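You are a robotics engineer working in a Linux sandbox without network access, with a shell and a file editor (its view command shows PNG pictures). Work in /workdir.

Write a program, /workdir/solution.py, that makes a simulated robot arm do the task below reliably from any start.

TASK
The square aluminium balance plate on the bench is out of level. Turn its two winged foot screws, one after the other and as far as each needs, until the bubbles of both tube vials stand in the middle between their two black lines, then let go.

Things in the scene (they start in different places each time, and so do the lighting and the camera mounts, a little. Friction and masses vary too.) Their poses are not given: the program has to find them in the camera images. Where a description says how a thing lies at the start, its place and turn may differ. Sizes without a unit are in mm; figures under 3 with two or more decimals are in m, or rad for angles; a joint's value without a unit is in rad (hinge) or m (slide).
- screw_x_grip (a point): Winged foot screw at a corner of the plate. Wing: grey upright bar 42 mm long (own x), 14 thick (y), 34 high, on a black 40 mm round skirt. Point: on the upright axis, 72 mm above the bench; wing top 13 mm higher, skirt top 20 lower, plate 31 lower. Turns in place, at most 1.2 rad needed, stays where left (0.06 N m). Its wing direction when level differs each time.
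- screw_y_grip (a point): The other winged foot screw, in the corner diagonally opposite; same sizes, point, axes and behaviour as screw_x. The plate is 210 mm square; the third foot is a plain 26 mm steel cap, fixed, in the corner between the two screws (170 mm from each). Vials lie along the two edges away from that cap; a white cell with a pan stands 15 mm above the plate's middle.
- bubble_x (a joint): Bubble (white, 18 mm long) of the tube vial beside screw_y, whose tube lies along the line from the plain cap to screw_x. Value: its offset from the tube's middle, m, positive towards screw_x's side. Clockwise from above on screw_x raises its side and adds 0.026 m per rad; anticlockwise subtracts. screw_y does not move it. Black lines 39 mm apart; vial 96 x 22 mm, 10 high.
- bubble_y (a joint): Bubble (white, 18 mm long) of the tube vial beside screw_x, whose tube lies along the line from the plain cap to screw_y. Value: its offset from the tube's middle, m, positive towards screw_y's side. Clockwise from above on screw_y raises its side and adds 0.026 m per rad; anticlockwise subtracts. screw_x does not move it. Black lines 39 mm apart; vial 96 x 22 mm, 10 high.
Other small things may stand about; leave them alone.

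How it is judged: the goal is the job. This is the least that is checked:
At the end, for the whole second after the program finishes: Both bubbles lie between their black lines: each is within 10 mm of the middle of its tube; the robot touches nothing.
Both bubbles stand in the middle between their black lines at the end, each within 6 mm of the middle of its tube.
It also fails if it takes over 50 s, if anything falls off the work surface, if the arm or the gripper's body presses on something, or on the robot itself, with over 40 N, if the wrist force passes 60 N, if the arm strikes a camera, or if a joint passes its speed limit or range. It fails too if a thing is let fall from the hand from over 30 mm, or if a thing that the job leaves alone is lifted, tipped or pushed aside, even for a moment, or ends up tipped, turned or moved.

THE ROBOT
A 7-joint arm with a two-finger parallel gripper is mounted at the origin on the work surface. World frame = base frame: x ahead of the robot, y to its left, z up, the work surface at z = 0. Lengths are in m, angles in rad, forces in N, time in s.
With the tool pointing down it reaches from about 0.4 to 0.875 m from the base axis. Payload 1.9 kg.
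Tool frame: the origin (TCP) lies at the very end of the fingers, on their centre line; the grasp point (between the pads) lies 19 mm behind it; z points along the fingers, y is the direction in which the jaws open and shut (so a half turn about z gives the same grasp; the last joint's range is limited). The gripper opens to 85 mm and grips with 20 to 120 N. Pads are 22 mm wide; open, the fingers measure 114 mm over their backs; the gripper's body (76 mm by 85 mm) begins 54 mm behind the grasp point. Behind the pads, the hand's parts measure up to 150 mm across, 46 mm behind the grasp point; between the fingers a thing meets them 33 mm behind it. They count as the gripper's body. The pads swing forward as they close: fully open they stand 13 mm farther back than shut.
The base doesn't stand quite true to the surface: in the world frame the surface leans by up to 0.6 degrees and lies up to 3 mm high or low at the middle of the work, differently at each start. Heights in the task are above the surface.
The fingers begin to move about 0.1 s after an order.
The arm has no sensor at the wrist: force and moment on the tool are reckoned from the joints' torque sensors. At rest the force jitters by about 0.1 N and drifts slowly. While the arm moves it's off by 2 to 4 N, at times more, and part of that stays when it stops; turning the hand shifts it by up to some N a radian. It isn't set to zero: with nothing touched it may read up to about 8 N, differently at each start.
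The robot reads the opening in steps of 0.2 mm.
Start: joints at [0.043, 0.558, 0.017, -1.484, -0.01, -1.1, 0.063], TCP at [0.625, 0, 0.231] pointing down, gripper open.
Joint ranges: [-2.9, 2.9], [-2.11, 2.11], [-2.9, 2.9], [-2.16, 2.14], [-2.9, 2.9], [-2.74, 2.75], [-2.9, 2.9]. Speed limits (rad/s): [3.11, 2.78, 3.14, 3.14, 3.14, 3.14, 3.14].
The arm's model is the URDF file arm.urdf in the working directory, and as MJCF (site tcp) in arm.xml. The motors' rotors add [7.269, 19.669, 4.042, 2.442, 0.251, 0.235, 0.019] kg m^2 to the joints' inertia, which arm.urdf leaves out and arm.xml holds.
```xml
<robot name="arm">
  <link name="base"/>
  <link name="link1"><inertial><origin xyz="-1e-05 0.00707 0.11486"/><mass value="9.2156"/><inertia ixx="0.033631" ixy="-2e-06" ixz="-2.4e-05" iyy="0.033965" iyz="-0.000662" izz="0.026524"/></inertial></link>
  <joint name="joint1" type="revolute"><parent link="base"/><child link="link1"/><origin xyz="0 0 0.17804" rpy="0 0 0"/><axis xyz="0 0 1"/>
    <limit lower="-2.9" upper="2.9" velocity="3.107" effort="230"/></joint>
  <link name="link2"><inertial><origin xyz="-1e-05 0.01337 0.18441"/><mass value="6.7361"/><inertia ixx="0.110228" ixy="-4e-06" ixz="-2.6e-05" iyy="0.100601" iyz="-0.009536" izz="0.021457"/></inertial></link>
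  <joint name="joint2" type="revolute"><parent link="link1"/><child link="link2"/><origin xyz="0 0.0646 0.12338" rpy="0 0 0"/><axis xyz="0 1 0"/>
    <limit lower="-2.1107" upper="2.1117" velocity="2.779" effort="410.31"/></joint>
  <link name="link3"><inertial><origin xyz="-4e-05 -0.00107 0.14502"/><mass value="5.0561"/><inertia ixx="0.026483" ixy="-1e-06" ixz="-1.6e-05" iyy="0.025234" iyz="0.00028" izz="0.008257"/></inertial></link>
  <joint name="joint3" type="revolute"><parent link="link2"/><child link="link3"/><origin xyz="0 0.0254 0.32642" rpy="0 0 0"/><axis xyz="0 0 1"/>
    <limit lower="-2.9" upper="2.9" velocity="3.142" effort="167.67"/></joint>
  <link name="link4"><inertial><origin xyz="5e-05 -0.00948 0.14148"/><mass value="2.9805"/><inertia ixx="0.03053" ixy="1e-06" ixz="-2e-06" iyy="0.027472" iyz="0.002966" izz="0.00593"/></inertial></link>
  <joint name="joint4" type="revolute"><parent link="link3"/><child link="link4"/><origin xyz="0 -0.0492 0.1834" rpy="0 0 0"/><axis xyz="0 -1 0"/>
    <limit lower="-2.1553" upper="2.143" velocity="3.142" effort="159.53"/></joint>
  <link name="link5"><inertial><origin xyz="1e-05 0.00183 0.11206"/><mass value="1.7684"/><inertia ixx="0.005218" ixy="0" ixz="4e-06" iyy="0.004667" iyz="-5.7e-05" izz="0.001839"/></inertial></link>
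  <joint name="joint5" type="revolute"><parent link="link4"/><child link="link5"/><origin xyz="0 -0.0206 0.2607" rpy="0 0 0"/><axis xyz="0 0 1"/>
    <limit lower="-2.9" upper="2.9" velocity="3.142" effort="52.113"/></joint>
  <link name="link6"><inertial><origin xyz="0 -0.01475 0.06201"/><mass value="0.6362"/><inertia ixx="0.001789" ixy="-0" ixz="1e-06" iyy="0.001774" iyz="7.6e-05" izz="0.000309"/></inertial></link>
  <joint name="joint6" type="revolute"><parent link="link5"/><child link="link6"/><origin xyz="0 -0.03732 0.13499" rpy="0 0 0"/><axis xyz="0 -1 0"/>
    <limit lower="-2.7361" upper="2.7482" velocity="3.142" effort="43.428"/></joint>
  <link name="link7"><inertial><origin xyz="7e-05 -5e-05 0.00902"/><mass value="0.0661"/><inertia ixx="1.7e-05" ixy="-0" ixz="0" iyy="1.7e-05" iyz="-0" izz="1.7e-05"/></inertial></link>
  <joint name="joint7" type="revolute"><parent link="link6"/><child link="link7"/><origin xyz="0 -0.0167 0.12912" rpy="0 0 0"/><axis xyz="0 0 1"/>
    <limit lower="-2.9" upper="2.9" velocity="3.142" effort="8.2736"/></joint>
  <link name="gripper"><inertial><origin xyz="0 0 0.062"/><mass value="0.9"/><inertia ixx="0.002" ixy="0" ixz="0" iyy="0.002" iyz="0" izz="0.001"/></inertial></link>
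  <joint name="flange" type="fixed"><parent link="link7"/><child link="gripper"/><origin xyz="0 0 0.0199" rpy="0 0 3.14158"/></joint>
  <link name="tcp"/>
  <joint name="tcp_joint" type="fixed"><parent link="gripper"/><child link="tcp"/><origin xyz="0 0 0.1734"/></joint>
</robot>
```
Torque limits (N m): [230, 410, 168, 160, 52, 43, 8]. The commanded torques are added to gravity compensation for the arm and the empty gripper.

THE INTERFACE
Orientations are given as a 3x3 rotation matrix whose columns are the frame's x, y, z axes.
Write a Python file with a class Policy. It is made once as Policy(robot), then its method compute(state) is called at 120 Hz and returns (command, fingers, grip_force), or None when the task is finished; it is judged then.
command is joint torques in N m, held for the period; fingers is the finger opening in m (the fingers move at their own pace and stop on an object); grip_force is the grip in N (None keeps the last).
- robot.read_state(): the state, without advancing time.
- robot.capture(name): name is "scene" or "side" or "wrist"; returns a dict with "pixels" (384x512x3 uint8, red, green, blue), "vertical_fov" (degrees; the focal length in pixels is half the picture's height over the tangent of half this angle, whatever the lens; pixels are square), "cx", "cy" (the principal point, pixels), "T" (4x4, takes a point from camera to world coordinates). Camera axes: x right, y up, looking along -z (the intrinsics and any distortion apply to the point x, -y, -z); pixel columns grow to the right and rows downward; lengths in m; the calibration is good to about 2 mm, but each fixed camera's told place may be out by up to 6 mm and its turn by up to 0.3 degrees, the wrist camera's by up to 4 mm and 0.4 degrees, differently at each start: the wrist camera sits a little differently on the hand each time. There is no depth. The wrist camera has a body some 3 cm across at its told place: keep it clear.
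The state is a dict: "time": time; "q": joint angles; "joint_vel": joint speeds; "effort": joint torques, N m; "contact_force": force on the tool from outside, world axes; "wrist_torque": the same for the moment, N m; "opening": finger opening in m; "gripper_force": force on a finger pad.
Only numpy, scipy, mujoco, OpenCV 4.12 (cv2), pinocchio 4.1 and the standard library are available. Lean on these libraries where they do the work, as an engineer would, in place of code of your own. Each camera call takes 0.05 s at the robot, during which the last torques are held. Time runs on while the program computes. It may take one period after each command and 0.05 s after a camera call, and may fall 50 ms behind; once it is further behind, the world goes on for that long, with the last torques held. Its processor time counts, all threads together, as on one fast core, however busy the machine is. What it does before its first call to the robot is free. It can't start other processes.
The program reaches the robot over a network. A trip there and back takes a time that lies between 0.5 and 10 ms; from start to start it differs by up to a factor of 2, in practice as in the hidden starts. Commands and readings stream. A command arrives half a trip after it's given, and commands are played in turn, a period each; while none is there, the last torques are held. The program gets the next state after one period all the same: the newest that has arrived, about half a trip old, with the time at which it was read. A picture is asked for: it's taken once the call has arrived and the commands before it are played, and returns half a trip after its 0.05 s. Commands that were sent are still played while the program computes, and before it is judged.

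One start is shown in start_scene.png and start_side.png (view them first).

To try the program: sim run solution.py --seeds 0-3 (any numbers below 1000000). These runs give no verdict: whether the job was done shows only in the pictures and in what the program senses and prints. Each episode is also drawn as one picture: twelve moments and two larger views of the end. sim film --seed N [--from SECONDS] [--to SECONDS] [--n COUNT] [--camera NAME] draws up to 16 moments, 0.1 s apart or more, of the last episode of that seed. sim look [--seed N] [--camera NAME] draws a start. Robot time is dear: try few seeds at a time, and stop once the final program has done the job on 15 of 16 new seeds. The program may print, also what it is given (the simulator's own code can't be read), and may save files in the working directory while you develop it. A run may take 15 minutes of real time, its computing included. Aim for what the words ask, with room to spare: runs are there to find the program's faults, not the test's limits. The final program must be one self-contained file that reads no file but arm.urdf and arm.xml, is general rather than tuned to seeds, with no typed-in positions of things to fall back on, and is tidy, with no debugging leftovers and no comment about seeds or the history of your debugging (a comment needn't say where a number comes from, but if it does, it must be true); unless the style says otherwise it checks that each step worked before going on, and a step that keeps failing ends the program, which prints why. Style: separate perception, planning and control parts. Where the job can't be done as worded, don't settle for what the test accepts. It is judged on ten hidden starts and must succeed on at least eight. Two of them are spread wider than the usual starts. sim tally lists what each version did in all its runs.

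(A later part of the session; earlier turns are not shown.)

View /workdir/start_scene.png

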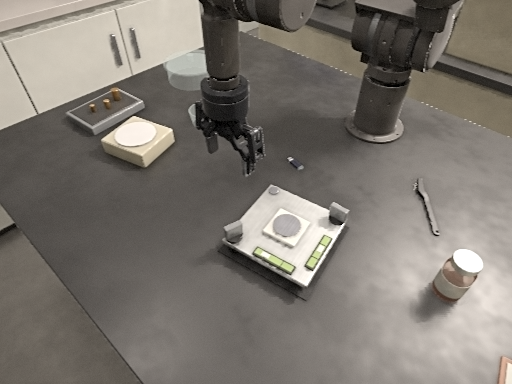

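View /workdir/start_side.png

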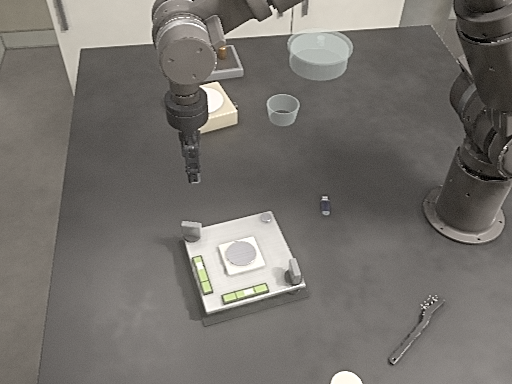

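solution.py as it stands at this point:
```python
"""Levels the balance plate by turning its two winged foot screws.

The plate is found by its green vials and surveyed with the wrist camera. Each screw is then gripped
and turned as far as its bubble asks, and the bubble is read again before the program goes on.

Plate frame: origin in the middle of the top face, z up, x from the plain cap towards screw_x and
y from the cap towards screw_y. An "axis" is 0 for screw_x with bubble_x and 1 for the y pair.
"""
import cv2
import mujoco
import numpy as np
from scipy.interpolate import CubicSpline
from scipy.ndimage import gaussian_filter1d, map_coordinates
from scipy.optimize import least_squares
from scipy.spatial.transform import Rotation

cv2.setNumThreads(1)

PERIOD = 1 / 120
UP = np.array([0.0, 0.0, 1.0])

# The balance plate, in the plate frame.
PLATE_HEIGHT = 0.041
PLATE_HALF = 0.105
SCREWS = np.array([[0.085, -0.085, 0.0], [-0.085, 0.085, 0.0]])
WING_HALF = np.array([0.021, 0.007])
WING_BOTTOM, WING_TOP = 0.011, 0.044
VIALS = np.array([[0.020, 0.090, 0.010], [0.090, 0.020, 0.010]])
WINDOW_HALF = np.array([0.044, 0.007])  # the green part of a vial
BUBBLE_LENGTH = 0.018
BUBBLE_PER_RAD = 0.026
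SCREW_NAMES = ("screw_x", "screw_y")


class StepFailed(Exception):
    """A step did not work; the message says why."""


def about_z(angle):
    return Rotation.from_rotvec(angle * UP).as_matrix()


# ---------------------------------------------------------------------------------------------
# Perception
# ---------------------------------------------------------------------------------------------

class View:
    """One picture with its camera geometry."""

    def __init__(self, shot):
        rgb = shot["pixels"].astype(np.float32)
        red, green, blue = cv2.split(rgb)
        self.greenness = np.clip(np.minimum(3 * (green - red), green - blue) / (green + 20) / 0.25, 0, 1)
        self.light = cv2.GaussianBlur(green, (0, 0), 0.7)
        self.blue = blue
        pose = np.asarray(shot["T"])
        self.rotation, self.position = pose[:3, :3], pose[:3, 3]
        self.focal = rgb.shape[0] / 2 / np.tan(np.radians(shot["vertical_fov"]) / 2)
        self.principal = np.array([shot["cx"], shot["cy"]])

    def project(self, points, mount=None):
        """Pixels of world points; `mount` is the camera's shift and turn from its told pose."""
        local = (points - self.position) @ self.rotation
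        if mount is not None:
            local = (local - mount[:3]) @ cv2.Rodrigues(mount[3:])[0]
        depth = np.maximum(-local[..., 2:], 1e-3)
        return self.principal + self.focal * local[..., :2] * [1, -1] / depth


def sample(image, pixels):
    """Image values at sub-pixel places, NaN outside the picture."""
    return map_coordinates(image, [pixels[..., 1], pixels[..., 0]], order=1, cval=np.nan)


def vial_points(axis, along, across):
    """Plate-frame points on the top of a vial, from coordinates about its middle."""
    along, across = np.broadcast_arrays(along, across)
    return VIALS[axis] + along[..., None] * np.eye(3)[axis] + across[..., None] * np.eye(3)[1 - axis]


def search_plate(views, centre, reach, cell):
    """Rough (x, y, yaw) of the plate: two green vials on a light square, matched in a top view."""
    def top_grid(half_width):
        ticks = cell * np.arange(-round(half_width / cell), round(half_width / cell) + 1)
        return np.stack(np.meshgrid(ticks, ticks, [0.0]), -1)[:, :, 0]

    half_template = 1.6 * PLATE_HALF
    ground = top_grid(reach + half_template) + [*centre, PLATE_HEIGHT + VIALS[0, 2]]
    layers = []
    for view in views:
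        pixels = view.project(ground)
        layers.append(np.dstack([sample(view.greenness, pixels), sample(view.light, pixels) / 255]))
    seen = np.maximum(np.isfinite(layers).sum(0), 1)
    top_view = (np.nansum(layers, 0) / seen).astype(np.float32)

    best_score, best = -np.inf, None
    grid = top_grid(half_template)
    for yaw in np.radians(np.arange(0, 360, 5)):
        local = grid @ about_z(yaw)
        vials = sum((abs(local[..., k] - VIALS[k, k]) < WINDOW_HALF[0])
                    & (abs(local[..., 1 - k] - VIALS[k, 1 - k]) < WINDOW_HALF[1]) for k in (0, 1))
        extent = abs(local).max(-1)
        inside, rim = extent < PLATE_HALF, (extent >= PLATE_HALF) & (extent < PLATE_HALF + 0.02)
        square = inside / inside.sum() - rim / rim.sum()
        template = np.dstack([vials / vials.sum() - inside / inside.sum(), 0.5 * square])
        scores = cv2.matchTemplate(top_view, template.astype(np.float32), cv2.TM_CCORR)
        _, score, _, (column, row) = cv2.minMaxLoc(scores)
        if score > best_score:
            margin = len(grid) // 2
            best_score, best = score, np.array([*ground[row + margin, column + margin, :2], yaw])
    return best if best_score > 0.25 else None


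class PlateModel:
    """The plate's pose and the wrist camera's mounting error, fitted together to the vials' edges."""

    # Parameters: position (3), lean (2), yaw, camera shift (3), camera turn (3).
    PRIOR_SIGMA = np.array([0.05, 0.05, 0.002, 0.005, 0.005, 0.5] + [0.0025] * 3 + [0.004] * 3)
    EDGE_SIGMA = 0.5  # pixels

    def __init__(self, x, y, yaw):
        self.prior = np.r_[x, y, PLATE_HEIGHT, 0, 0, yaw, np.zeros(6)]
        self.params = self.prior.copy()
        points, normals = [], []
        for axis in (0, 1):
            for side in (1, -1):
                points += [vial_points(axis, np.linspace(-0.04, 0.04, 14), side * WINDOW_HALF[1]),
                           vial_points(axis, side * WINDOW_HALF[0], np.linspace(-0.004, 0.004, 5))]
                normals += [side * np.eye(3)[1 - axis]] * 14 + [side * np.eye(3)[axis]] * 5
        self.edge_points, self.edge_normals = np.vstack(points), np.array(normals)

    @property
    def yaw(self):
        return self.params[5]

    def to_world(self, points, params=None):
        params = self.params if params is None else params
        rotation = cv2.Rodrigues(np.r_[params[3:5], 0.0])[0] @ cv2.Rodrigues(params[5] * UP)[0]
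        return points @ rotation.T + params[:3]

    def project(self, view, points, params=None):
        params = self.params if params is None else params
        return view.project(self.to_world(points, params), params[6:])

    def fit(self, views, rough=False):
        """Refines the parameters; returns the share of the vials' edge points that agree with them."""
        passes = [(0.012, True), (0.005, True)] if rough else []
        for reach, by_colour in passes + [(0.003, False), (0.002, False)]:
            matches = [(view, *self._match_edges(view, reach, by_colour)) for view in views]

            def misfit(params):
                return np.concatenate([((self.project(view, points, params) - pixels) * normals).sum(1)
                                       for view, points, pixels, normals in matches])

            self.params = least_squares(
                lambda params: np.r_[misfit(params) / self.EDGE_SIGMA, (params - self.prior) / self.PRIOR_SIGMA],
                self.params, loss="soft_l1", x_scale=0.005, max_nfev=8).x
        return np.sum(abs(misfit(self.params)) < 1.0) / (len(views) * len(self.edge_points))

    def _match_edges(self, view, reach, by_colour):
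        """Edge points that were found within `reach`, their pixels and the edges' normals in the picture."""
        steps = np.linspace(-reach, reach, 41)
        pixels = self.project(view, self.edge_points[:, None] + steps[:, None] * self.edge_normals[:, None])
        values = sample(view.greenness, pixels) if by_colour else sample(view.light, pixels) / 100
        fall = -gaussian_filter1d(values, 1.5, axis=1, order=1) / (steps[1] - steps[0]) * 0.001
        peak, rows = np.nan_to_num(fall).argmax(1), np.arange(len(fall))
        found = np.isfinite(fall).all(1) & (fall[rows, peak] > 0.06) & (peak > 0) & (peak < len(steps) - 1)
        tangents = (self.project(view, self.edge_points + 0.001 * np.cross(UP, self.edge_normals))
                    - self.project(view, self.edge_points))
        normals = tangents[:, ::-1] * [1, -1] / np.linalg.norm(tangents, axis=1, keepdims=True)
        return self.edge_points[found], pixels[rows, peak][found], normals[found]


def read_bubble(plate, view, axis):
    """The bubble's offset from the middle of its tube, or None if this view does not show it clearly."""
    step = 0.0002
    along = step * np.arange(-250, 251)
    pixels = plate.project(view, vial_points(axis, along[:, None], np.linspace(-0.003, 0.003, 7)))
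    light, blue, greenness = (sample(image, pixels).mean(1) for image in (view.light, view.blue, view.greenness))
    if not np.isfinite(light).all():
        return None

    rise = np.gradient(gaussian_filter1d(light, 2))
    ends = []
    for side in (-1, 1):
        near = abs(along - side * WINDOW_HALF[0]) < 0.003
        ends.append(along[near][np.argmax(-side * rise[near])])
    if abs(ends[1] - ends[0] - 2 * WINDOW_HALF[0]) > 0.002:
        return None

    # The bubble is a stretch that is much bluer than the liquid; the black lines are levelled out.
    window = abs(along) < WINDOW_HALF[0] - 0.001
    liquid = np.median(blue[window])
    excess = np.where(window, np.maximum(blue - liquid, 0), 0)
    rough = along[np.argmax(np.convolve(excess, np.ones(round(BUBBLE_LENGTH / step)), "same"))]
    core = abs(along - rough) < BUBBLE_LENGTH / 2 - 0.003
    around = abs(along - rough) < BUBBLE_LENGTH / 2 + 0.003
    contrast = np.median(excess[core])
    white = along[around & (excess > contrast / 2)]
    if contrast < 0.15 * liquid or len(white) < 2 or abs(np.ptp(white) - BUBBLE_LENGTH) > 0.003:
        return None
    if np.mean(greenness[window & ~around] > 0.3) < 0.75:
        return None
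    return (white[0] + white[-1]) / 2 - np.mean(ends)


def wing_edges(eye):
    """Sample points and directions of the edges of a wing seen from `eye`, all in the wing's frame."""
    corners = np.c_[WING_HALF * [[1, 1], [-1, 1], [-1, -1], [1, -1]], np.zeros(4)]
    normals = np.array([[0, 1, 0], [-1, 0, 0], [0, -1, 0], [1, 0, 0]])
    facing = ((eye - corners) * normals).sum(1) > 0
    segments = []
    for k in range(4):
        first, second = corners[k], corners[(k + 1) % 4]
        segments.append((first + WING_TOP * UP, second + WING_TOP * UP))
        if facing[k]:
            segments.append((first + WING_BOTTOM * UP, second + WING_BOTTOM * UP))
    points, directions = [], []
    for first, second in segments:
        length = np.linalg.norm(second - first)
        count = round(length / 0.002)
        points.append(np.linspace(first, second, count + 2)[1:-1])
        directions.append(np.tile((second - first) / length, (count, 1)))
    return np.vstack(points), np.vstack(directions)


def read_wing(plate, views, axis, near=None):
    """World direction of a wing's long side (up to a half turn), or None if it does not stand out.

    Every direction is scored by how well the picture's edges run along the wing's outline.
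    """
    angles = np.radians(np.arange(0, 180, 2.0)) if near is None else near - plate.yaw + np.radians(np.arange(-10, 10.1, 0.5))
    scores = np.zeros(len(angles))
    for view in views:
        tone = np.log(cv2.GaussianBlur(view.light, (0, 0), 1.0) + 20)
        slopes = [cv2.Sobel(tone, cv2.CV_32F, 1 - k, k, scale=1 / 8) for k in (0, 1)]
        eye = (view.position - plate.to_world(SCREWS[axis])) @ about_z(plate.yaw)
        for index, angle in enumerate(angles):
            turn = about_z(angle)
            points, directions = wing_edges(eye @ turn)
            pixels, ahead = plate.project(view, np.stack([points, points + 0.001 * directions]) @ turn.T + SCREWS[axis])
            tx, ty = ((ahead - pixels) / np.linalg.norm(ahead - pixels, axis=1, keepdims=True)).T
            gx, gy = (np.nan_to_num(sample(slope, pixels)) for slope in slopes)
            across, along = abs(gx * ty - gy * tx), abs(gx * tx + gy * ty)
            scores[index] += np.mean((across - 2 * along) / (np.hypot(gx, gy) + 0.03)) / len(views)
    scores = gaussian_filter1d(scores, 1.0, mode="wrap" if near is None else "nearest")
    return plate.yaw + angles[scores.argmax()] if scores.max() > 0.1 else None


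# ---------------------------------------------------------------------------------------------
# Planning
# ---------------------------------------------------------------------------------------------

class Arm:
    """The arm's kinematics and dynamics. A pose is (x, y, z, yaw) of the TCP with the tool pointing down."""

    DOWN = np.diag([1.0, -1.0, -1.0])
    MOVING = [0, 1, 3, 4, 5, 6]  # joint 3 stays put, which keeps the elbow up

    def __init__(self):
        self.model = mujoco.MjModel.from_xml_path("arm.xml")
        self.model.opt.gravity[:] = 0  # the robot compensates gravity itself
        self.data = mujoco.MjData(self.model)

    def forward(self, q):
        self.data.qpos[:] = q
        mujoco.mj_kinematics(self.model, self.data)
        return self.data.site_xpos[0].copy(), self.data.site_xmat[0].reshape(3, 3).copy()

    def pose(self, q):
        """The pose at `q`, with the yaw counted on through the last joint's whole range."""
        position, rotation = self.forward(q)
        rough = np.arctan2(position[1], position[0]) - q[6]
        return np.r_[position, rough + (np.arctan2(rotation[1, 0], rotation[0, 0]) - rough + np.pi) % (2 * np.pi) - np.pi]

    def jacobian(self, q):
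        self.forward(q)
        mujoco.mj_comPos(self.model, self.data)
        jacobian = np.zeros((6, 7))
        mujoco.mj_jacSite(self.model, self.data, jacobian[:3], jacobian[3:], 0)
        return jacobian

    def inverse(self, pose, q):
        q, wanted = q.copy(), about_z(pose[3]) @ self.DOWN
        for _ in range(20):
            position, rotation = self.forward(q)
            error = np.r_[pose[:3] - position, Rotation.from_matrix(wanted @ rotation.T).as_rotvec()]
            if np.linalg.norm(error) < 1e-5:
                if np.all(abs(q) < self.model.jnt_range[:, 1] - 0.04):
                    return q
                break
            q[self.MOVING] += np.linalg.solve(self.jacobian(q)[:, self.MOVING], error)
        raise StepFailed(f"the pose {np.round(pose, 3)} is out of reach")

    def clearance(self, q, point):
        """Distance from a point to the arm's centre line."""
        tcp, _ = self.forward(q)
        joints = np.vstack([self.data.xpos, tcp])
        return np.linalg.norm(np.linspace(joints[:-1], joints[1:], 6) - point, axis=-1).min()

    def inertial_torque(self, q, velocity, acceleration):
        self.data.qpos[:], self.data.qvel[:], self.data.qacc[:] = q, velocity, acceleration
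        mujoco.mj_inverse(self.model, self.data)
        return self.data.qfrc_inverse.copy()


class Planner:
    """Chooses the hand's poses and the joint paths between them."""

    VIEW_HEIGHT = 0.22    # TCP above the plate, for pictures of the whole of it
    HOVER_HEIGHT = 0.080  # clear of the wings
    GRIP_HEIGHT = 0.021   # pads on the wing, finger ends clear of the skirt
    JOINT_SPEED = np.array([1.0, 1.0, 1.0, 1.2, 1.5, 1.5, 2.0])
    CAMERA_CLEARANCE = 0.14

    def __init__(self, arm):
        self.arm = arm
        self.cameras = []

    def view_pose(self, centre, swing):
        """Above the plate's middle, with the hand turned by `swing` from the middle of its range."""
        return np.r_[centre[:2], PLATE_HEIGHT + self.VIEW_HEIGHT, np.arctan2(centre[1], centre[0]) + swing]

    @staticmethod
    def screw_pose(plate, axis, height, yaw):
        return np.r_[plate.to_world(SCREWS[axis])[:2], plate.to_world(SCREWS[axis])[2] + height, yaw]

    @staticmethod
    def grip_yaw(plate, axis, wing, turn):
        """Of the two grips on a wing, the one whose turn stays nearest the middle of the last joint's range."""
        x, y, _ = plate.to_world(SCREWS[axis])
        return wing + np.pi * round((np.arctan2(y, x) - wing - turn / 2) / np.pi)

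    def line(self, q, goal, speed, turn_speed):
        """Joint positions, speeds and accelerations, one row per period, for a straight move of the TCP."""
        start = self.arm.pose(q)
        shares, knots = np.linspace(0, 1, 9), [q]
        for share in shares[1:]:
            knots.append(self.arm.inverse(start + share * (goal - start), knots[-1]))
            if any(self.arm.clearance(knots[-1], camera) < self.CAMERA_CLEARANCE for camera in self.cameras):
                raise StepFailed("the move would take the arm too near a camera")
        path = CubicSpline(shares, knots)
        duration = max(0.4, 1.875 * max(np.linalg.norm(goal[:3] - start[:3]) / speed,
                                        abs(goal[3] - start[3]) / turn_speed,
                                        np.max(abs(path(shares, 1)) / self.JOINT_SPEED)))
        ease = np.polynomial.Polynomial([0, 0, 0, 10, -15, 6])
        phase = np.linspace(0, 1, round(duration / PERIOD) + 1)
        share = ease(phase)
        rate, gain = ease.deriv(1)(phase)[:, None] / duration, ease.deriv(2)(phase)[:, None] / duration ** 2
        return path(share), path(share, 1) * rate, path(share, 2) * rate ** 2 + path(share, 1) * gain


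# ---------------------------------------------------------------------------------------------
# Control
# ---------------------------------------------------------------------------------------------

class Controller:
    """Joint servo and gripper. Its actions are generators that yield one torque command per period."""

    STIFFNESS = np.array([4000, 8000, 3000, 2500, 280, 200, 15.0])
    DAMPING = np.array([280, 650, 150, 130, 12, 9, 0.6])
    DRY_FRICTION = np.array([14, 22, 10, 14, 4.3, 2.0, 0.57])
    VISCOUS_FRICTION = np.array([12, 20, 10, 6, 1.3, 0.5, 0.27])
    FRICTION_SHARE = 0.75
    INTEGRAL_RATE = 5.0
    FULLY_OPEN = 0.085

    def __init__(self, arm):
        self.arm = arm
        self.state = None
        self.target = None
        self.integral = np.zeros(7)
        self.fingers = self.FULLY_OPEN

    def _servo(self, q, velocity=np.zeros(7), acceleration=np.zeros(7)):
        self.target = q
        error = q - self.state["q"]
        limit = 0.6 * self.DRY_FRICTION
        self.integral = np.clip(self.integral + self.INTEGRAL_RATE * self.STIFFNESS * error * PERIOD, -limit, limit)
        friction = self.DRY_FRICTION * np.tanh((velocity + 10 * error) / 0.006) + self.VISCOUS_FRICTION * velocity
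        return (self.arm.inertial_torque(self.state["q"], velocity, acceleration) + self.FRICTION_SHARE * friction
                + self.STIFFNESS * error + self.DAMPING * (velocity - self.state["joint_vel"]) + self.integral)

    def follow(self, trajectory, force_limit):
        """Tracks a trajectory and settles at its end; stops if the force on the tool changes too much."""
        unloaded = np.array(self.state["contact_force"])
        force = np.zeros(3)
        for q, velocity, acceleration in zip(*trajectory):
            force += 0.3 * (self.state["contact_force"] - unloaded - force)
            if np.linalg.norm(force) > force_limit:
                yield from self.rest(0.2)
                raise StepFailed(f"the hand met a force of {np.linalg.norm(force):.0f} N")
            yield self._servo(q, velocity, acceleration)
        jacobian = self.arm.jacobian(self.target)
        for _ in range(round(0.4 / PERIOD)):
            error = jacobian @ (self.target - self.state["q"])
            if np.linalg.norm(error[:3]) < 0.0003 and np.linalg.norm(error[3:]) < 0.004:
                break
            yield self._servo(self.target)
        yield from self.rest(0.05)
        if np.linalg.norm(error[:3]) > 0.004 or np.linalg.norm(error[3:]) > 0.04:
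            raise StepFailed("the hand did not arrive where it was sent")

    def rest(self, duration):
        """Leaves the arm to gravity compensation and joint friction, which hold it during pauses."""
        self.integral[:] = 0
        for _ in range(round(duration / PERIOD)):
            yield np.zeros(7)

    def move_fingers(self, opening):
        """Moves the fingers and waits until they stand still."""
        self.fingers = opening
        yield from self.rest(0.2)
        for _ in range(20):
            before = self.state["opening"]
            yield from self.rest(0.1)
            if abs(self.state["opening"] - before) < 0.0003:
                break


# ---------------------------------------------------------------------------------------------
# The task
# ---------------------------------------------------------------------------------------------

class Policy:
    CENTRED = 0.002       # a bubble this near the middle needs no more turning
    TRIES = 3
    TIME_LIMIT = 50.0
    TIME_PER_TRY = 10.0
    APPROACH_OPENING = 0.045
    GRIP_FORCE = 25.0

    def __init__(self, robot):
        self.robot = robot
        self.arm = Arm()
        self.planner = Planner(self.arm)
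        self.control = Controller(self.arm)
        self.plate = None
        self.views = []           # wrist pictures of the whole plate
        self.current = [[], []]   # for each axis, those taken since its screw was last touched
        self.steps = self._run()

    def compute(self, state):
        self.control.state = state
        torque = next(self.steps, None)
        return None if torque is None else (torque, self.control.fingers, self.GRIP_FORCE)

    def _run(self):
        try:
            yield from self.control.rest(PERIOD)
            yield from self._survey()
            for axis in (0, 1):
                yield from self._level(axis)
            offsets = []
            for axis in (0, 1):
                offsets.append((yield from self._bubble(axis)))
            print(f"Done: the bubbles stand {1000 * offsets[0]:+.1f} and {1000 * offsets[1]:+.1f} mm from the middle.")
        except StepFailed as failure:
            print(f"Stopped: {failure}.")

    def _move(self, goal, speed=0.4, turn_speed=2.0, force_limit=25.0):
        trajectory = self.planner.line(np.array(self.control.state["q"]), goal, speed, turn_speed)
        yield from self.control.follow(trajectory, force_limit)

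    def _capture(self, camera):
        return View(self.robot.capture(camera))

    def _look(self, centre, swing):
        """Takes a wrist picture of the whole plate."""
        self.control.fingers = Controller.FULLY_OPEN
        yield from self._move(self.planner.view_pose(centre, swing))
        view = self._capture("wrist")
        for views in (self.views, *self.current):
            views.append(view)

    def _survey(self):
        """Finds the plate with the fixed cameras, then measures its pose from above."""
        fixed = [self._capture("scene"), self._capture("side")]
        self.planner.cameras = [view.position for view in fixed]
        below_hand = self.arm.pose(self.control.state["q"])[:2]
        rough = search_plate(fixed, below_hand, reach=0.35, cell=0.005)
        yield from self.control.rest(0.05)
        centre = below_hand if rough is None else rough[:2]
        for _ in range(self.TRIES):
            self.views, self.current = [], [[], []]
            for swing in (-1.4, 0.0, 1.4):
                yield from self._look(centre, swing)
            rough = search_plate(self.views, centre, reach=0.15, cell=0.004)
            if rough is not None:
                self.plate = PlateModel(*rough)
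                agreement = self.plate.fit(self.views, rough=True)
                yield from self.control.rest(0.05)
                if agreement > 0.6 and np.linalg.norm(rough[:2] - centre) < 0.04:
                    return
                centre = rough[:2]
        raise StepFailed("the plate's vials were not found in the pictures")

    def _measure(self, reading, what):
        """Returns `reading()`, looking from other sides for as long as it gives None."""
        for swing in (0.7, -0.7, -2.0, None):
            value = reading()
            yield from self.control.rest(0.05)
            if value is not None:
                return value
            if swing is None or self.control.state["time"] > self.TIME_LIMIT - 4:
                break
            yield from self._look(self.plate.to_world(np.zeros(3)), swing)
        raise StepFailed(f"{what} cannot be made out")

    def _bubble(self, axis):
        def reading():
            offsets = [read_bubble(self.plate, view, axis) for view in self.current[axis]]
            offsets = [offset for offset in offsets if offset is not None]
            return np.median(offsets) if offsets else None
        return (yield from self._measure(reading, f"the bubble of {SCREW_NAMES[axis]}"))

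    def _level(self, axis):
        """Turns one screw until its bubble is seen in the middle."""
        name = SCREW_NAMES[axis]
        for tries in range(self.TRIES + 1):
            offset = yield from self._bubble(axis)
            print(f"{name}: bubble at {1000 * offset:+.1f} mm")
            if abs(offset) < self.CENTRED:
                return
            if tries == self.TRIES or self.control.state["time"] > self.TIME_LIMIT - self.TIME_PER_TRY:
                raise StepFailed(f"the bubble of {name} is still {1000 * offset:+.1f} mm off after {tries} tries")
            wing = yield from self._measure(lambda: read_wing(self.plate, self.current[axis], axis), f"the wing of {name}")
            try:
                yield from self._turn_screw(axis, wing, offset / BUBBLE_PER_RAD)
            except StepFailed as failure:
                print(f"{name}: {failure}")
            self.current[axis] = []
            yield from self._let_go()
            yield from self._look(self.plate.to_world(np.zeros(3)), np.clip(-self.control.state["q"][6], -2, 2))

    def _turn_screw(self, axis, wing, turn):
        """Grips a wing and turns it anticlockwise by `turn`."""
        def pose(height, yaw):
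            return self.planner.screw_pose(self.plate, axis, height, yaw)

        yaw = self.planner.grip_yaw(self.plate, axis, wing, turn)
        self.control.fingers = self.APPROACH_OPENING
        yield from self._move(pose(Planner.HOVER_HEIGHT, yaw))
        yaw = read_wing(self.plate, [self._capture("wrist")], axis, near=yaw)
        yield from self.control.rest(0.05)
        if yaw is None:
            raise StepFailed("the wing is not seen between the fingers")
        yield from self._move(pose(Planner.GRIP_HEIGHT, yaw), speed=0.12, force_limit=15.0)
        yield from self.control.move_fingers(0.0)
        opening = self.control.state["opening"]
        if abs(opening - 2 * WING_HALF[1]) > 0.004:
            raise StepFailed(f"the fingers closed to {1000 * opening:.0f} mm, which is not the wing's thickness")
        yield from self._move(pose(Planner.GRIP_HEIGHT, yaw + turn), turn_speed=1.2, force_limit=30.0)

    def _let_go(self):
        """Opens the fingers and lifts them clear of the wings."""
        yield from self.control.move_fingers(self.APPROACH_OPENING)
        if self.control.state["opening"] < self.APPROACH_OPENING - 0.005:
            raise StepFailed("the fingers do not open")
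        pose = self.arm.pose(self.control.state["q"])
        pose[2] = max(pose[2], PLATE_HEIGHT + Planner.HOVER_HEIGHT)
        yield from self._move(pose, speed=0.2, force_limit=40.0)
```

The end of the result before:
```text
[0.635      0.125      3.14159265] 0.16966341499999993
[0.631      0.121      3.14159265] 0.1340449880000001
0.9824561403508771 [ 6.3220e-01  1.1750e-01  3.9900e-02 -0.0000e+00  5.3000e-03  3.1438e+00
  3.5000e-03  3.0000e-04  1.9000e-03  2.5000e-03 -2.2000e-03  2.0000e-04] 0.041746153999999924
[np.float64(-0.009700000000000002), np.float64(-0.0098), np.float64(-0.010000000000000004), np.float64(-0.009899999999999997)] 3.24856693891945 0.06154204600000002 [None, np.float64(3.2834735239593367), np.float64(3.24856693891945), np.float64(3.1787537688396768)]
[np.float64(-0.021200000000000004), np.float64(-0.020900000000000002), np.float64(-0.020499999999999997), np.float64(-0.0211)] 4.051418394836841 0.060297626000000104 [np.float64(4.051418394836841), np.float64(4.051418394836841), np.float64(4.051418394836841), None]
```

```bash
cd /workdir; cat solution.py devtail.py > dev.py; sim run dev.py --seeds 1-2
cat > pl.py <<'E'
import pickle,numpy as np,cv2,glob,sys
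from solution import *
def plot(t,ys,w=900,h=150,n=''):
    im=np.full((h,w,3),255,np.uint8); lo=min(y.min() for y in ys); hi=max(y.max() for y in ys)
    for y,c in zip(ys,[(255,0,0),(0,0,255),(0,150,0)]):
        cv2.polylines(im,[np.c_[(t-t[0])/(t[-1]-t[0])*w,(hi-y)/(hi-lo+1e-9)*(h-1)].astype(np.int32)],0,c)
    cv2.putText(im,f'{n} {lo:.4f} {hi:.4f}',(5,15),0,.5,(0,0,0)); return im
S,L,x=pickle.load(open(sorted(glob.glob('d/r*.pkl'))[int(sys.argv[1])],'rb')); t=L[:,0]; a=Arm()
p=np.array([a.pose(q) for q in L[:,8:15]]); pd=np.array([a.pose(q) for q in L[:,1:8]])
l=[plot(t,[L[:,22+j]],n='tau') for j in range(7)]
r=[plot(t,list((pd-p)[:,:3].T),n='err'),plot(t,[(pd-p)[:,3]],n='yawerr'),plot(t,[p[:,2]],n='z'),plot(t,[p[:,3]]),plot(t,list(L[:,29:32].T),n='F'),plot(t,[L[:,32]],n='open'),plot(t,[L[:,33]])]
cv2.imwrite('p.png',np.hstack([np.vstack(l),np.vstack(r)]))
E
python pl.py -1
```

View /workdir/p.png

```text
seed 1: ran (21.46 s, 0.52 s of it while the program computed)
  peaks (forces smoothed over 0.04 s; joint_speed as a share of its limit): {'wrist_N': 12.57, 'joint_speed': 0.63}
  printed:
    screw_x: bubble at -9.9 mm
      t 5.0 wing 3.248 turn -0.381
      end yaw-turn mod pi -0.0016576798551475314 F [-2.3 -0.3  5.6] open 0.013398
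    screw_x: bubble at +0.4 mm
    screw_y: bubble at -21.0 mm
      t 11.9 wing 4.051 turn -0.806
      end yaw-turn mod pi -0.0011746596718449354 F [  5.2 -10.9   2. ] open 0.013398
    screw_y: bubble at +0.2 mm
    Done: the bubbles stand +0.4 and +0.2 mm from the middle.
    [0.6322, 0.1174, 0.0398, -0.0015, 0.0104, 3.1429, 0.0031, -0.0003, 0.0022, 0.0036, -0.003, -0.0004]
seed 2: ran (12.13 s, 0.42 s of it while the program computed)
  peaks (forces smoothed over 0.04 s; joint_speed as a share of its limit): {'wrist_N': 0.73, 'joint_speed': 0.63}
  printed:
    screw_x: bubble at -3.9 mm
      t 5.9 wing 6.070 turn -0.150
    screw_x: the pose [ 0.438 -0.036  0.12  -0.213] is out of reach
    screw_x: bubble at -3.7 mm
      t 7.5 wing 6.105 turn -0.142
    screw_x: the pose [ 0.438 -0.036  0.12  -0.178] is out of reach
    screw_x: bubble at -3.8 mm
      t 9.2 wing 6.070 turn -0.146
    screw_x: the pose [ 0.438 -0.036  0.12  -0.213] is out of reach
    screw_x: bubble at -3.7 mm
    Stopped: the bubble of screw_x is still -3.7 mm off after 3 tries.
    [0.557, -0.0179, 0.04, -0.0015, -0.0004, 4.0805, 0.0007, 0.0018, 0.0034, 0.0001, 0.0019, 0.0008]
seed 1 drawn, picture: /workdir/pics/film_3_1.png
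seed 2 drawn, picture: /workdir/pics/film_3_2.png
2 run
```

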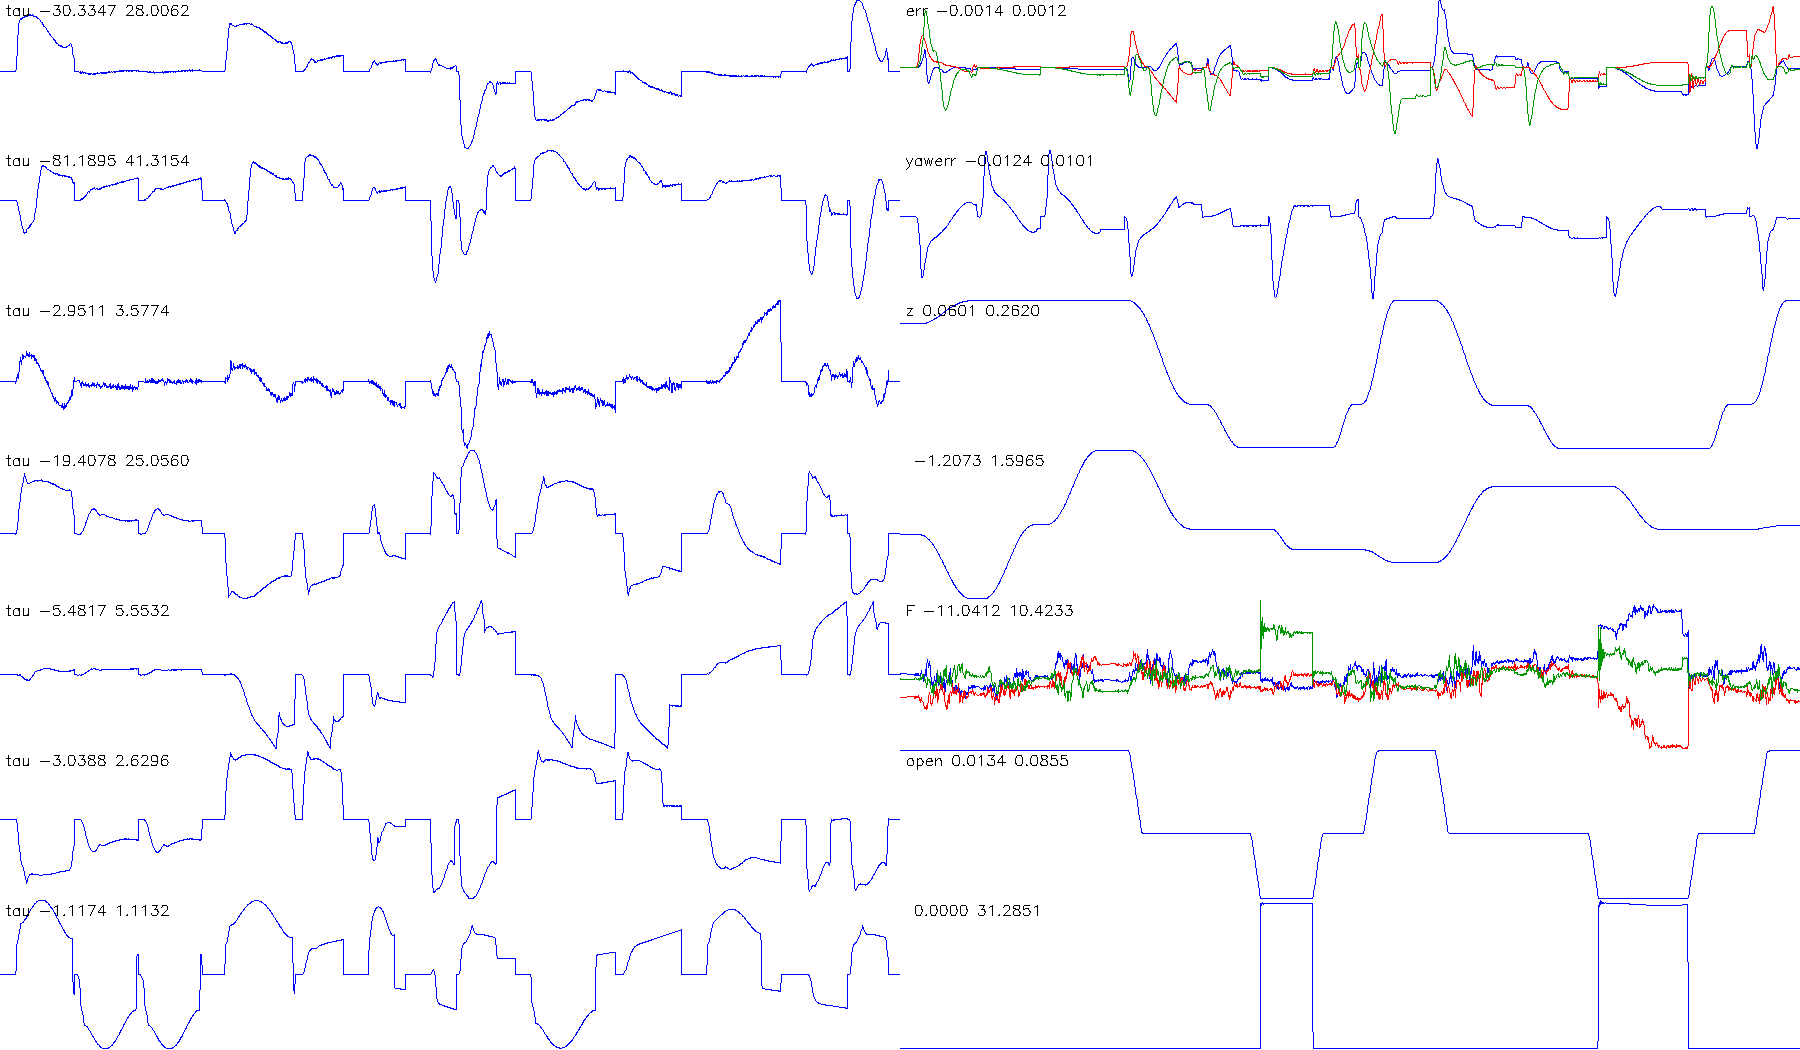

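```bash
cd /workdir; cat > reach.py <<'E'
from solution import *
import pickle
np.set_printoptions(precision=3,suppress=True,linewidth=160)
a=Arm(); a.model.jnt_range[3]=[-2.155,2.155]
for j3 in np.arange(-1.4,1.41,.2):
    q=np.array([0.043, 0.558, 0.017, -1.484, -0.01, -1.1, 0.063]); 
    try:
        for s in np.linspace(0,j3,10): q[2]=s; q=a.inverse(np.array([.6,0,.06,0]),q)
    except StepFailed: print(j3,'x'); continue
    for r in np.arange(.6,.2,-.002):
        try: q=a.inverse(np.array([r,0,.06,0]),q)
        except StepFailed: break
    a.forward(q); print(round(j3,1),round(r,3),q,a.data.xpos[4],a.data.xpos[6])
P,L=pickle.load(open('d/ex.pkl','rb'))
for i in list(range(1,7))+list(range(8,20)):
    v=View(dict(P[0 if i<7 else 1],pixels=cv2.imread(f'pics/look_{i}.png')[...,::-1])); r=search_plate([v],[.625,0],.35,.005)
    print(i,r, None if r is None else np.linalg.norm((SCREWS@about_z(r[2]).T)[:,:2]+r[:2],axis=1))
E
python reach.py
```

View /workdir/pics/film_3_1.png

```text
-1.4 0.336 [ 0.748  1.339 -1.4   -2.112  1.455 -1.308 -1.33 ] [0.3   0.39  0.466] [0.354 0.004 0.382]
-1.2 0.338 [ 0.744  1.12  -1.2   -2.114  1.332 -1.042 -1.219] [0.274 0.351 0.565] [0.356 0.006 0.382]
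-1.0 0.346 [ 0.695  0.937 -1.    -2.112  1.174 -0.825 -1.068] [0.256 0.296 0.637] [0.363 0.008 0.382]
-0.8 0.358 [ 0.61   0.796 -0.8   -2.112  0.981 -0.665 -0.88 ] [0.246 0.24  0.683] [0.373 0.011 0.382]
-0.6 0.376 [ 0.5    0.696 -0.6   -2.111  0.752 -0.558 -0.655] [0.244 0.19  0.711] [0.388 0.013 0.382]
-0.4 0.398 [ 0.371  0.626 -0.4   -2.111  0.5   -0.496 -0.408] [0.248 0.144 0.726] [0.407 0.015 0.382]
-0.2 0.422 [ 0.228  0.58  -0.2   -2.114  0.243 -0.469 -0.158] [0.255 0.102 0.733] [0.427 0.016 0.382]
-0.0 0.448 [ 0.075  0.555 -0.    -2.114  0.    -0.473  0.075] [0.265 0.061 0.735] [0.449 0.017 0.382]
0.2 0.474 [-0.081  0.548  0.2   -2.111 -0.217 -0.502  0.281] [0.276 0.019 0.732] [0.471 0.016 0.382]
0.4 0.496 [-0.236  0.555  0.4   -2.113 -0.406 -0.547  0.461] [ 0.287 -0.023  0.725] [0.491 0.015 0.382]
0.6 0.516 [-0.385  0.58   0.6   -2.113 -0.569 -0.611  0.617] [ 0.299 -0.068  0.713] [0.508 0.014 0.382]
0.8 0.534 [-0.527  0.625  0.8   -2.111 -0.712 -0.698  0.753] [ 0.311 -0.116  0.694] [0.525 0.012 0.382]
1.0 0.548 [-0.656  0.693  1.    -2.112 -0.84  -0.807  0.876] [ 0.322 -0.168  0.667] [0.537 0.011 0.382]
1.2 0.56 [-0.769  0.794  1.2   -2.11  -0.956 -0.95   0.984] [ 0.334 -0.223  0.626] [0.548 0.009 0.382]
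1.4 0.568 [-0.86   0.932  1.4   -2.111 -1.063 -1.134  1.079] [ 0.348 -0.279  0.566] [0.555 0.008 0.382]
1 [0.64  0.125 3.142] [0.593 0.726]
2 [0.545 0.02  4.014] [0.425 0.665]
3 [0.58  0.04  0.611] [0.699 0.466]
4 [0.6   0.05  3.752] [0.487 0.719]
5 [0.575 0.07  4.625] [0.483 0.683]
6 [ 0.56  -0.015  5.847] [0.615 0.528]
8 [0.53 0.17 4.8 ] [0.459 0.661]
9 [0.53  0.11  2.007] [0.613 0.489]
10 [ 0.51  -0.055  1.745] [0.581 0.467]
11 [ 0.53  -0.105  3.578] [0.422 0.659]
12 [0.56  0.04  3.142] [0.491 0.647]
13 [0.57  0.055 4.102] [0.453 0.693]
14 [0.605 0.11  4.363] [0.5   0.732]
15 [0.55  0.075 2.094] [0.612 0.521]
16 [0.505 0.045 3.142] [0.44  0.591]
17 [ 0.615 -0.03   4.974] [0.571 0.679]
18 [ 0.515 -0.015  5.585] [0.542 0.515]
19 [0.535 0.15  3.665] [0.456 0.662]
```

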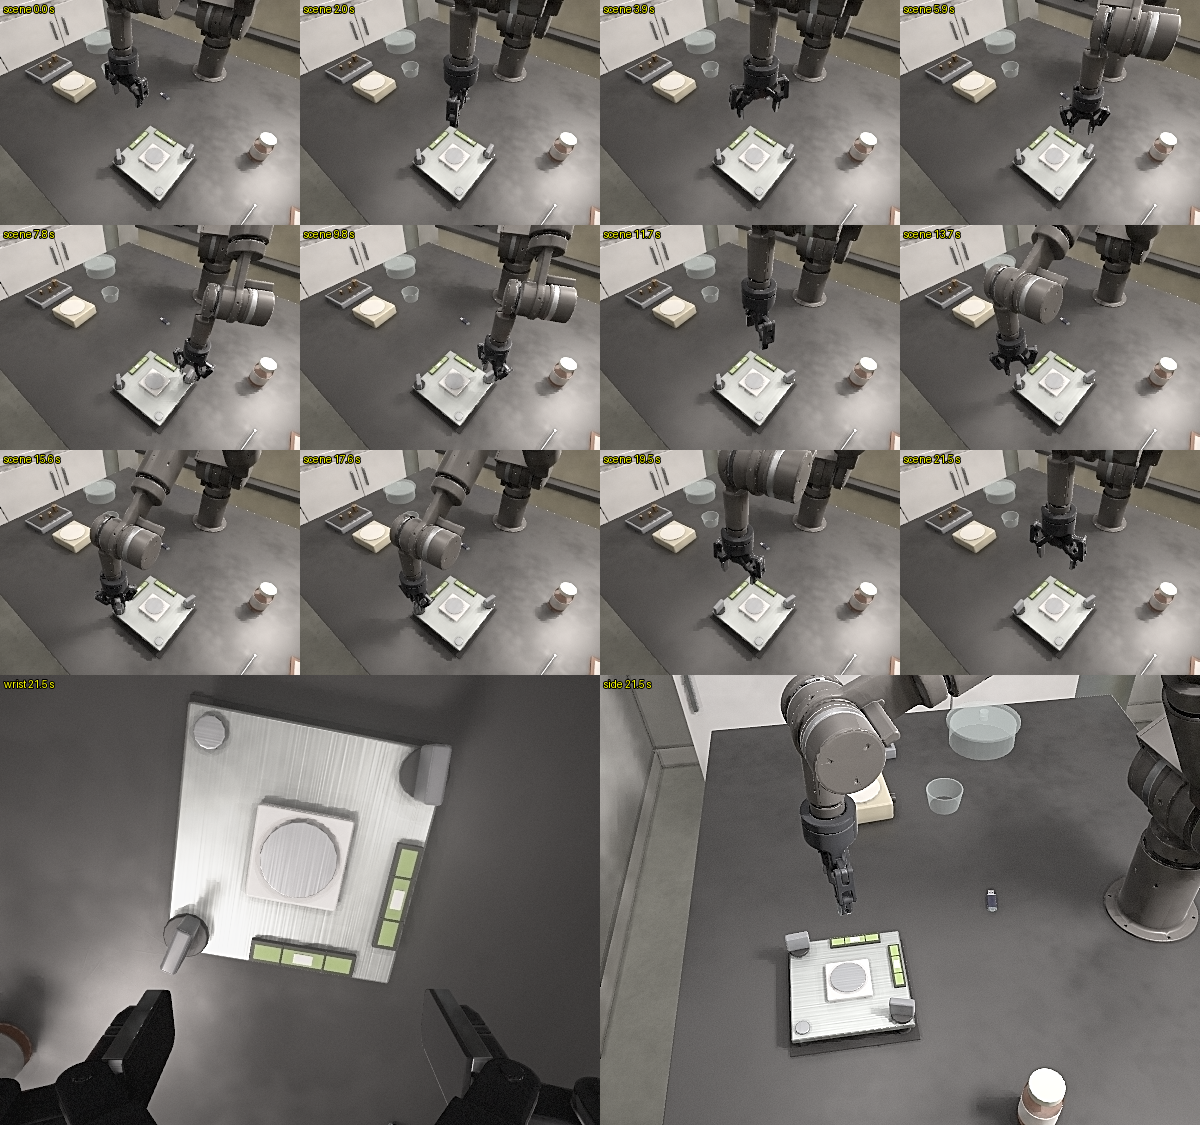

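```bash
cd /workdir; python - <<'E'
s=open('solution.py').read()
def rep(a,b):
    global s
    assert s.count(a)==1,a
    s=s.replace(a,b)
rep("  # joint 3 stays put, which keeps the elbow up","  # joint 3, which swings the elbow, is set by the planner")
rep("rough = np.arctan2(position[1], position[0]) - q[6]\n        return np.r_[position, rough + (np.arctan2(rotation[1, 0], rotation[0, 0]) - rough + np.pi) % (2 * np.pi) - np.pi]",
"rough = np.arctan2(position[1], position[0]) + q[2] - q[6]\n        yaw = np.arctan2(rotation[1, 0], rotation[0, 0])\n        return np.r_[position, yaw + 2 * np.pi * round((rough - yaw) / (2 * np.pi))]")
rep("""    def inverse(self, pose, q):
        q, wanted = q.copy(), about_z(pose[3]) @ self.DOWN
""","""    def inverse(self, pose, elbow, q):
        \"\"\"Joint angles near `q` that reach `pose` with joint 3 at `elbow`.\"\"\"
        q, wanted = q.copy(), about_z(pose[3]) @ self.DOWN
        q[2] = elbow
""")
a=s.index("    def view_pose"); b=s.index("    def line(")
s=s[:a]+'''    @staticmethod
    def elbow(point):
        """Joint 3's angle for work at a point: near the base, swinging the elbow out keeps joint 4 off its limit."""
        return -1.25 * np.clip((0.54 - np.hypot(point[0], point[1])) / 0.2, 0, 1) ** 1.5

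    def middle_yaw(self, point):
        """The hand's yaw at a point when the last joint is about in the middle of its range."""
        return np.arctan2(point[1], point[0]) + self.elbow(point)

    def view_pose(self, centre, swing):
        """Above the plate's middle, with the hand turned by `swing` from the middle of its range."""
        return np.r_[centre[:2], PLATE_HEIGHT + self.VIEW_HEIGHT, self.middle_yaw(centre) + swing]

    def grip_yaw(self, screw, wing, turn):
        """Of the two grips on a wing, the one whose turn stays nearest the middle of the last joint's range."""
        return wing + np.pi * round((self.middle_yaw(screw) - wing - turn / 2) / np.pi)

'''+s[b:]
rep("""            knots.append(self.arm.inverse(start + share * (goal - start), knots[-1]))
""","""            elbow = q[2] + share * (self.elbow(goal) - q[2])
            knots.append(self.arm.inverse(start + share * (goal - start), elbow, knots[-1]))
""")
rep("""        def pose(height, yaw):
            return self.planner.screw_pose(self.plate, axis, height, yaw)

        yaw = self.planner.grip_yaw(self.plate, axis, wing, turn)
""","""        screw = self.plate.to_world(SCREWS[axis])
        hover, grip = screw + Planner.HOVER_HEIGHT * UP, screw + Planner.GRIP_HEIGHT * UP
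        yaw = self.planner.grip_yaw(screw, wing, turn)
""")
rep("pose(Planner.HOVER_HEIGHT, yaw)","np.r_[hover, yaw]")
rep("pose(Planner.GRIP_HEIGHT, yaw)","np.r_[grip, yaw]")
rep("pose(Planner.GRIP_HEIGHT, yaw + turn)","np.r_[grip, yaw + turn]")
rep("""        self.views = []           # wrist pictures of the whole plate
        self.current = [[], []]   # for each axis, those taken since its screw was last touched
""","""        self.views = []        # wrist pictures of the whole plate
        self.touched = [0, 0]  # for each screw, how many of them were taken before it was last touched
""")
rep("""            offsets = []
            for axis in (0, 1):
                offsets.append((yield from self._bubble(axis)))
            print(f"Done: the bubbles stand {1000 * offsets[0]:+.1f} and {1000 * offsets[1]:+.1f} mm from the middle.")
""","""            yield from self._level(0)  # makes sure that the first bubble has stayed in the middle
            print("Done: both bubbles stand in the middle.")
""")
rep("""        view = self._capture("wrist")
        for views in (self.views, *self.current):
            views.append(view)
""","""        self.views.append(self._capture("wrist"))
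""")
rep("self.views, self.current = [], [[], []]","self.views = []")
rep("""    def _bubble(self, axis):
        def reading():
            offsets = [read_bubble(self.plate, view, axis) for view in self.current[axis]]
""","""    def _wing(self, axis):
        def reading():
            return read_wing(self.plate, self.views[self.touched[axis]:], axis)
        return (yield from self._measure(reading, f"the wing of {SCREW_NAMES[axis]}"))

    def _bubble(self, axis):
        def reading():
            offsets = [read_bubble(self.plate, view, axis) for view in self.views[max(self.touched):]]
""")
rep("""yield from self._measure(lambda: read_wing(self.plate, self.current[axis], axis), f"the wing of {name}")""","yield from self._wing(axis)")
rep("self.current[axis] = []","self.touched[axis] = len(self.views)")
rep("np.clip(-self.control.state[\"q\"][6], -2, 2))\n","np.clip(-self.control.state[\"q\"][6], -2, 2))\n            self.plate.fit(self.views)\n")
rep("""    angles = np.radians(np.arange(0, 180, 2.0)) if near is None else near - plate.yaw + np.radians(np.arange(-10, 10.1, 0.5))
""","""    if near is None:
        angles = np.radians(np.arange(0, 180, 2.0))
    else:
        angles = near - plate.yaw + np.radians(np.arange(-10, 10.1, 0.5))
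""")
rep("Every direction is scored by how well the picture's edges run along the wing's outline.","Every direction, or every one close to `near`, is scored by how well the picture's edges run\n    along the wing's outline.")
open('solution.py','w').write(s)
E
cat > r2.py <<'E'
from solution import *
a=Arm(); p=Planner(a); p.cameras=[np.array([.9386,.34,.6667]),np.array([.626,.762,.938])]; rng=np.random.default_rng(0); bad=0; mx=np.zeros(7)
for i in range(400):
    c=np.r_[rng.uniform(.46,.7),rng.uniform(-.2,.22),.041]; th=rng.uniform(0,7); sc=c+.12*np.r_[np.cos(th),np.sin(th),0]; turn=rng.uniform(-1.25,1.25)
    q=np.array([0.043, 0.558, 0.017, -1.484, -0.01, -1.1, 0.063]); y=p.grip_yaw(sc,rng.uniform(0,7),turn)
    try:
        for g in [p.view_pose(c,-1.4),p.view_pose(c,1.4),np.r_[sc+.08*UP,y],np.r_[sc+.021*UP,y],np.r_[sc+.021*UP,y+turn],np.r_[sc+.08*UP,y+turn],p.view_pose(c,-2)]:
            Q,V,A=p.line(q,g,.4,2); q=Q[-1]; mx=np.maximum(mx,abs(Q).max(0)); assert abs(a.pose(q)-g).max()<1e-3
    except StepFailed as e: bad+=1; print(c,np.hypot(*sc[:2]),e)
print(bad,mx)
E
python r2.py; cat solution.py devtail.py > dev.py; sim run dev.py --seeds 2,8,11,13,16 || sim run dev.py --seeds 2-5
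```

```text
0 [1.04096326 1.12323386 1.07980071 2.07720255 1.22231149 1.31211154
 2.25821857]
seed 2: ran (20.82 s, 0.51 s of it while the program computed)
  peaks (forces smoothed over 0.04 s; joint_speed as a share of its limit): {'wrist_N': 19.36, 'joint_speed': 0.62}
  printed:
    screw_x: bubble at -3.8 mm
      t 5.4 wing 6.070 turn -0.146
      end yaw-turn mod pi -0.06079062545861791 F [ -7.3 -12.8   6.5] open 0.013398
    screw_x: bubble at +0.7 mm
    screw_y: bubble at -22.4 mm
      t 12.6 wing 7.048 turn -0.862
      end yaw-turn mod pi -0.03569893774844224 F [-1.9 -4.7  0.8] open 0.013398
    screw_y: bubble at +0.3 mm
    screw_x: bubble at +0.7 mm
    Done: both bubbles stand in the middle.
    [0.557, -0.0179, 0.0399, -0.0004, 0.0001, 4.0809, 0.0004, 0.0015, 0.0032, 0.0009, 0.0011, 0.0009]
seed 8: ran (24.08 s, 0.52 s of it while the program computed)
  peaks (forces smoothed over 0.04 s; joint_speed as a share of its limit): {'wrist_N': 16.35, 'joint_speed': 0.62}
  printed:
    screw_x: bubble at -19.0 mm
      t 5.1 wing 2.303 turn -0.731
      end yaw-turn mod pi -0.01064740598237579 F [-3.3  3.5 10.1] open 0.013398
    screw_x: bubble at +0.4 mm
    screw_y: bubble at -27.7 mm
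      t 14.6 wing 2.303 turn -1.065
      end yaw-turn mod pi -0.01766551652947168 F [2.7 6.4 7.9] open 0.013398
    screw_y: bubble at +0.3 mm
    screw_x: bubble at +0.5 mm
    Done: both bubbles stand in the middle.
    [0.5243, 0.0877, 0.0402, 0.0038, 0.0114, 1.9539, 0.0024, 0.0003, 0.0015, 0.0005, 0.0017, 0.0008]
seed 11: ran (24.99 s, 0.52 s of it while the program computed)
  peaks (forces smoothed over 0.04 s; joint_speed as a share of its limit): {'wrist_N': 16.87, 'joint_speed': 0.62}
  printed:
    screw_x: bubble at +10.0 mm
      t 5.1 wing 4.800 turn 0.385
      end yaw-turn mod pi -0.059188577546661625 F [-7.1  0.9 10.7] open 0.013398
    screw_x: bubble at +0.3 mm
    screw_y: bubble at -26.8 mm
      t 14.1 wing 4.137 turn -1.031
      end yaw-turn mod pi 0.025447167163290096 F [-1.1 -0.2  1.8] open 0.013398
    screw_y: bubble at +0.5 mm
    screw_x: bubble at +0.6 mm
    Done: both bubbles stand in the middle.
    [0.5367, 0.0458, 0.0396, -0.0046, 0.0014, 3.09, 0.001, 0.0014, 0.0056, 0.0005, 0.0059, 0.0019]
seed 13: ran (22.17 s, 0.5 s of it while the program computed)
  peaks (forces smoothed over 0.04 s; joint_speed as a share of its limit): {'wrist_N': 15.2, 'joint_speed': 0.63}
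  printed:
    screw_x: bubble at -24.9 mm
      t 6.2 wing 7.079 turn -0.958
      end yaw-turn mod pi -0.05296894743779279 F [ 1.4 -7.   8.2] open 0.013601
    screw_x: bubble at +1.1 mm
    screw_y: bubble at -25.1 mm
      t 14.2 wing 6.381 turn -0.965
      end yaw-turn mod pi -0.06223438645449941 F [-3.4  3.6  8.5] open 0.013601
    screw_y: bubble at +1.1 mm
    screw_x: bubble at +1.0 mm
    Done: both bubbles stand in the middle.
    [0.5961, 0.0826, 0.0406, -0.0048, 0.0039, 4.4611, 0.0001, -0.0001, 0.0005, -0.0031, 0.0045, 0.0012]
seed 16: ran (21.79 s, 0.49 s of it while the program computed)
  peaks (forces smoothed over 0.04 s; joint_speed as a share of its limit): {'wrist_N': 11.85, 'joint_speed': 0.62}
  printed:
    screw_x: bubble at -20.6 mm
      t 6.3 wing 6.787 turn -0.792
      end yaw-turn mod pi 0.01707557736977372 F [-0.4  3.1  8.4] open 0.013398
    screw_x: bubble at -0.1 mm
    screw_y: bubble at -22.0 mm
      t 13.2 wing 6.333 turn -0.846
      end yaw-turn mod pi 0.008252304217075457 F [-3.2  1.8  8.5] open 0.013601
    screw_y: bubble at +0.4 mm
    screw_x: bubble at -0.3 mm
    Done: both bubbles stand in the middle.
    [0.5974, -0.0447, 0.042, -0.0053, 0.0041, 4.9363, 0.0017, 0.0023, -0.0009, 0.0011, 0.0008, -0.0003]
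seed 2 drawn, picture: /workdir/pics/film_8_2.png
seed 8 drawn, picture: /workdir/pics/film_8_8.png
seed 11 drawn, picture: /workdir/pics/film_8_11.png
seed 13 drawn, picture: /workdir/pics/film_8_13.png
seed 16 drawn, picture: /workdir/pics/film_8_16.png
5 run
```

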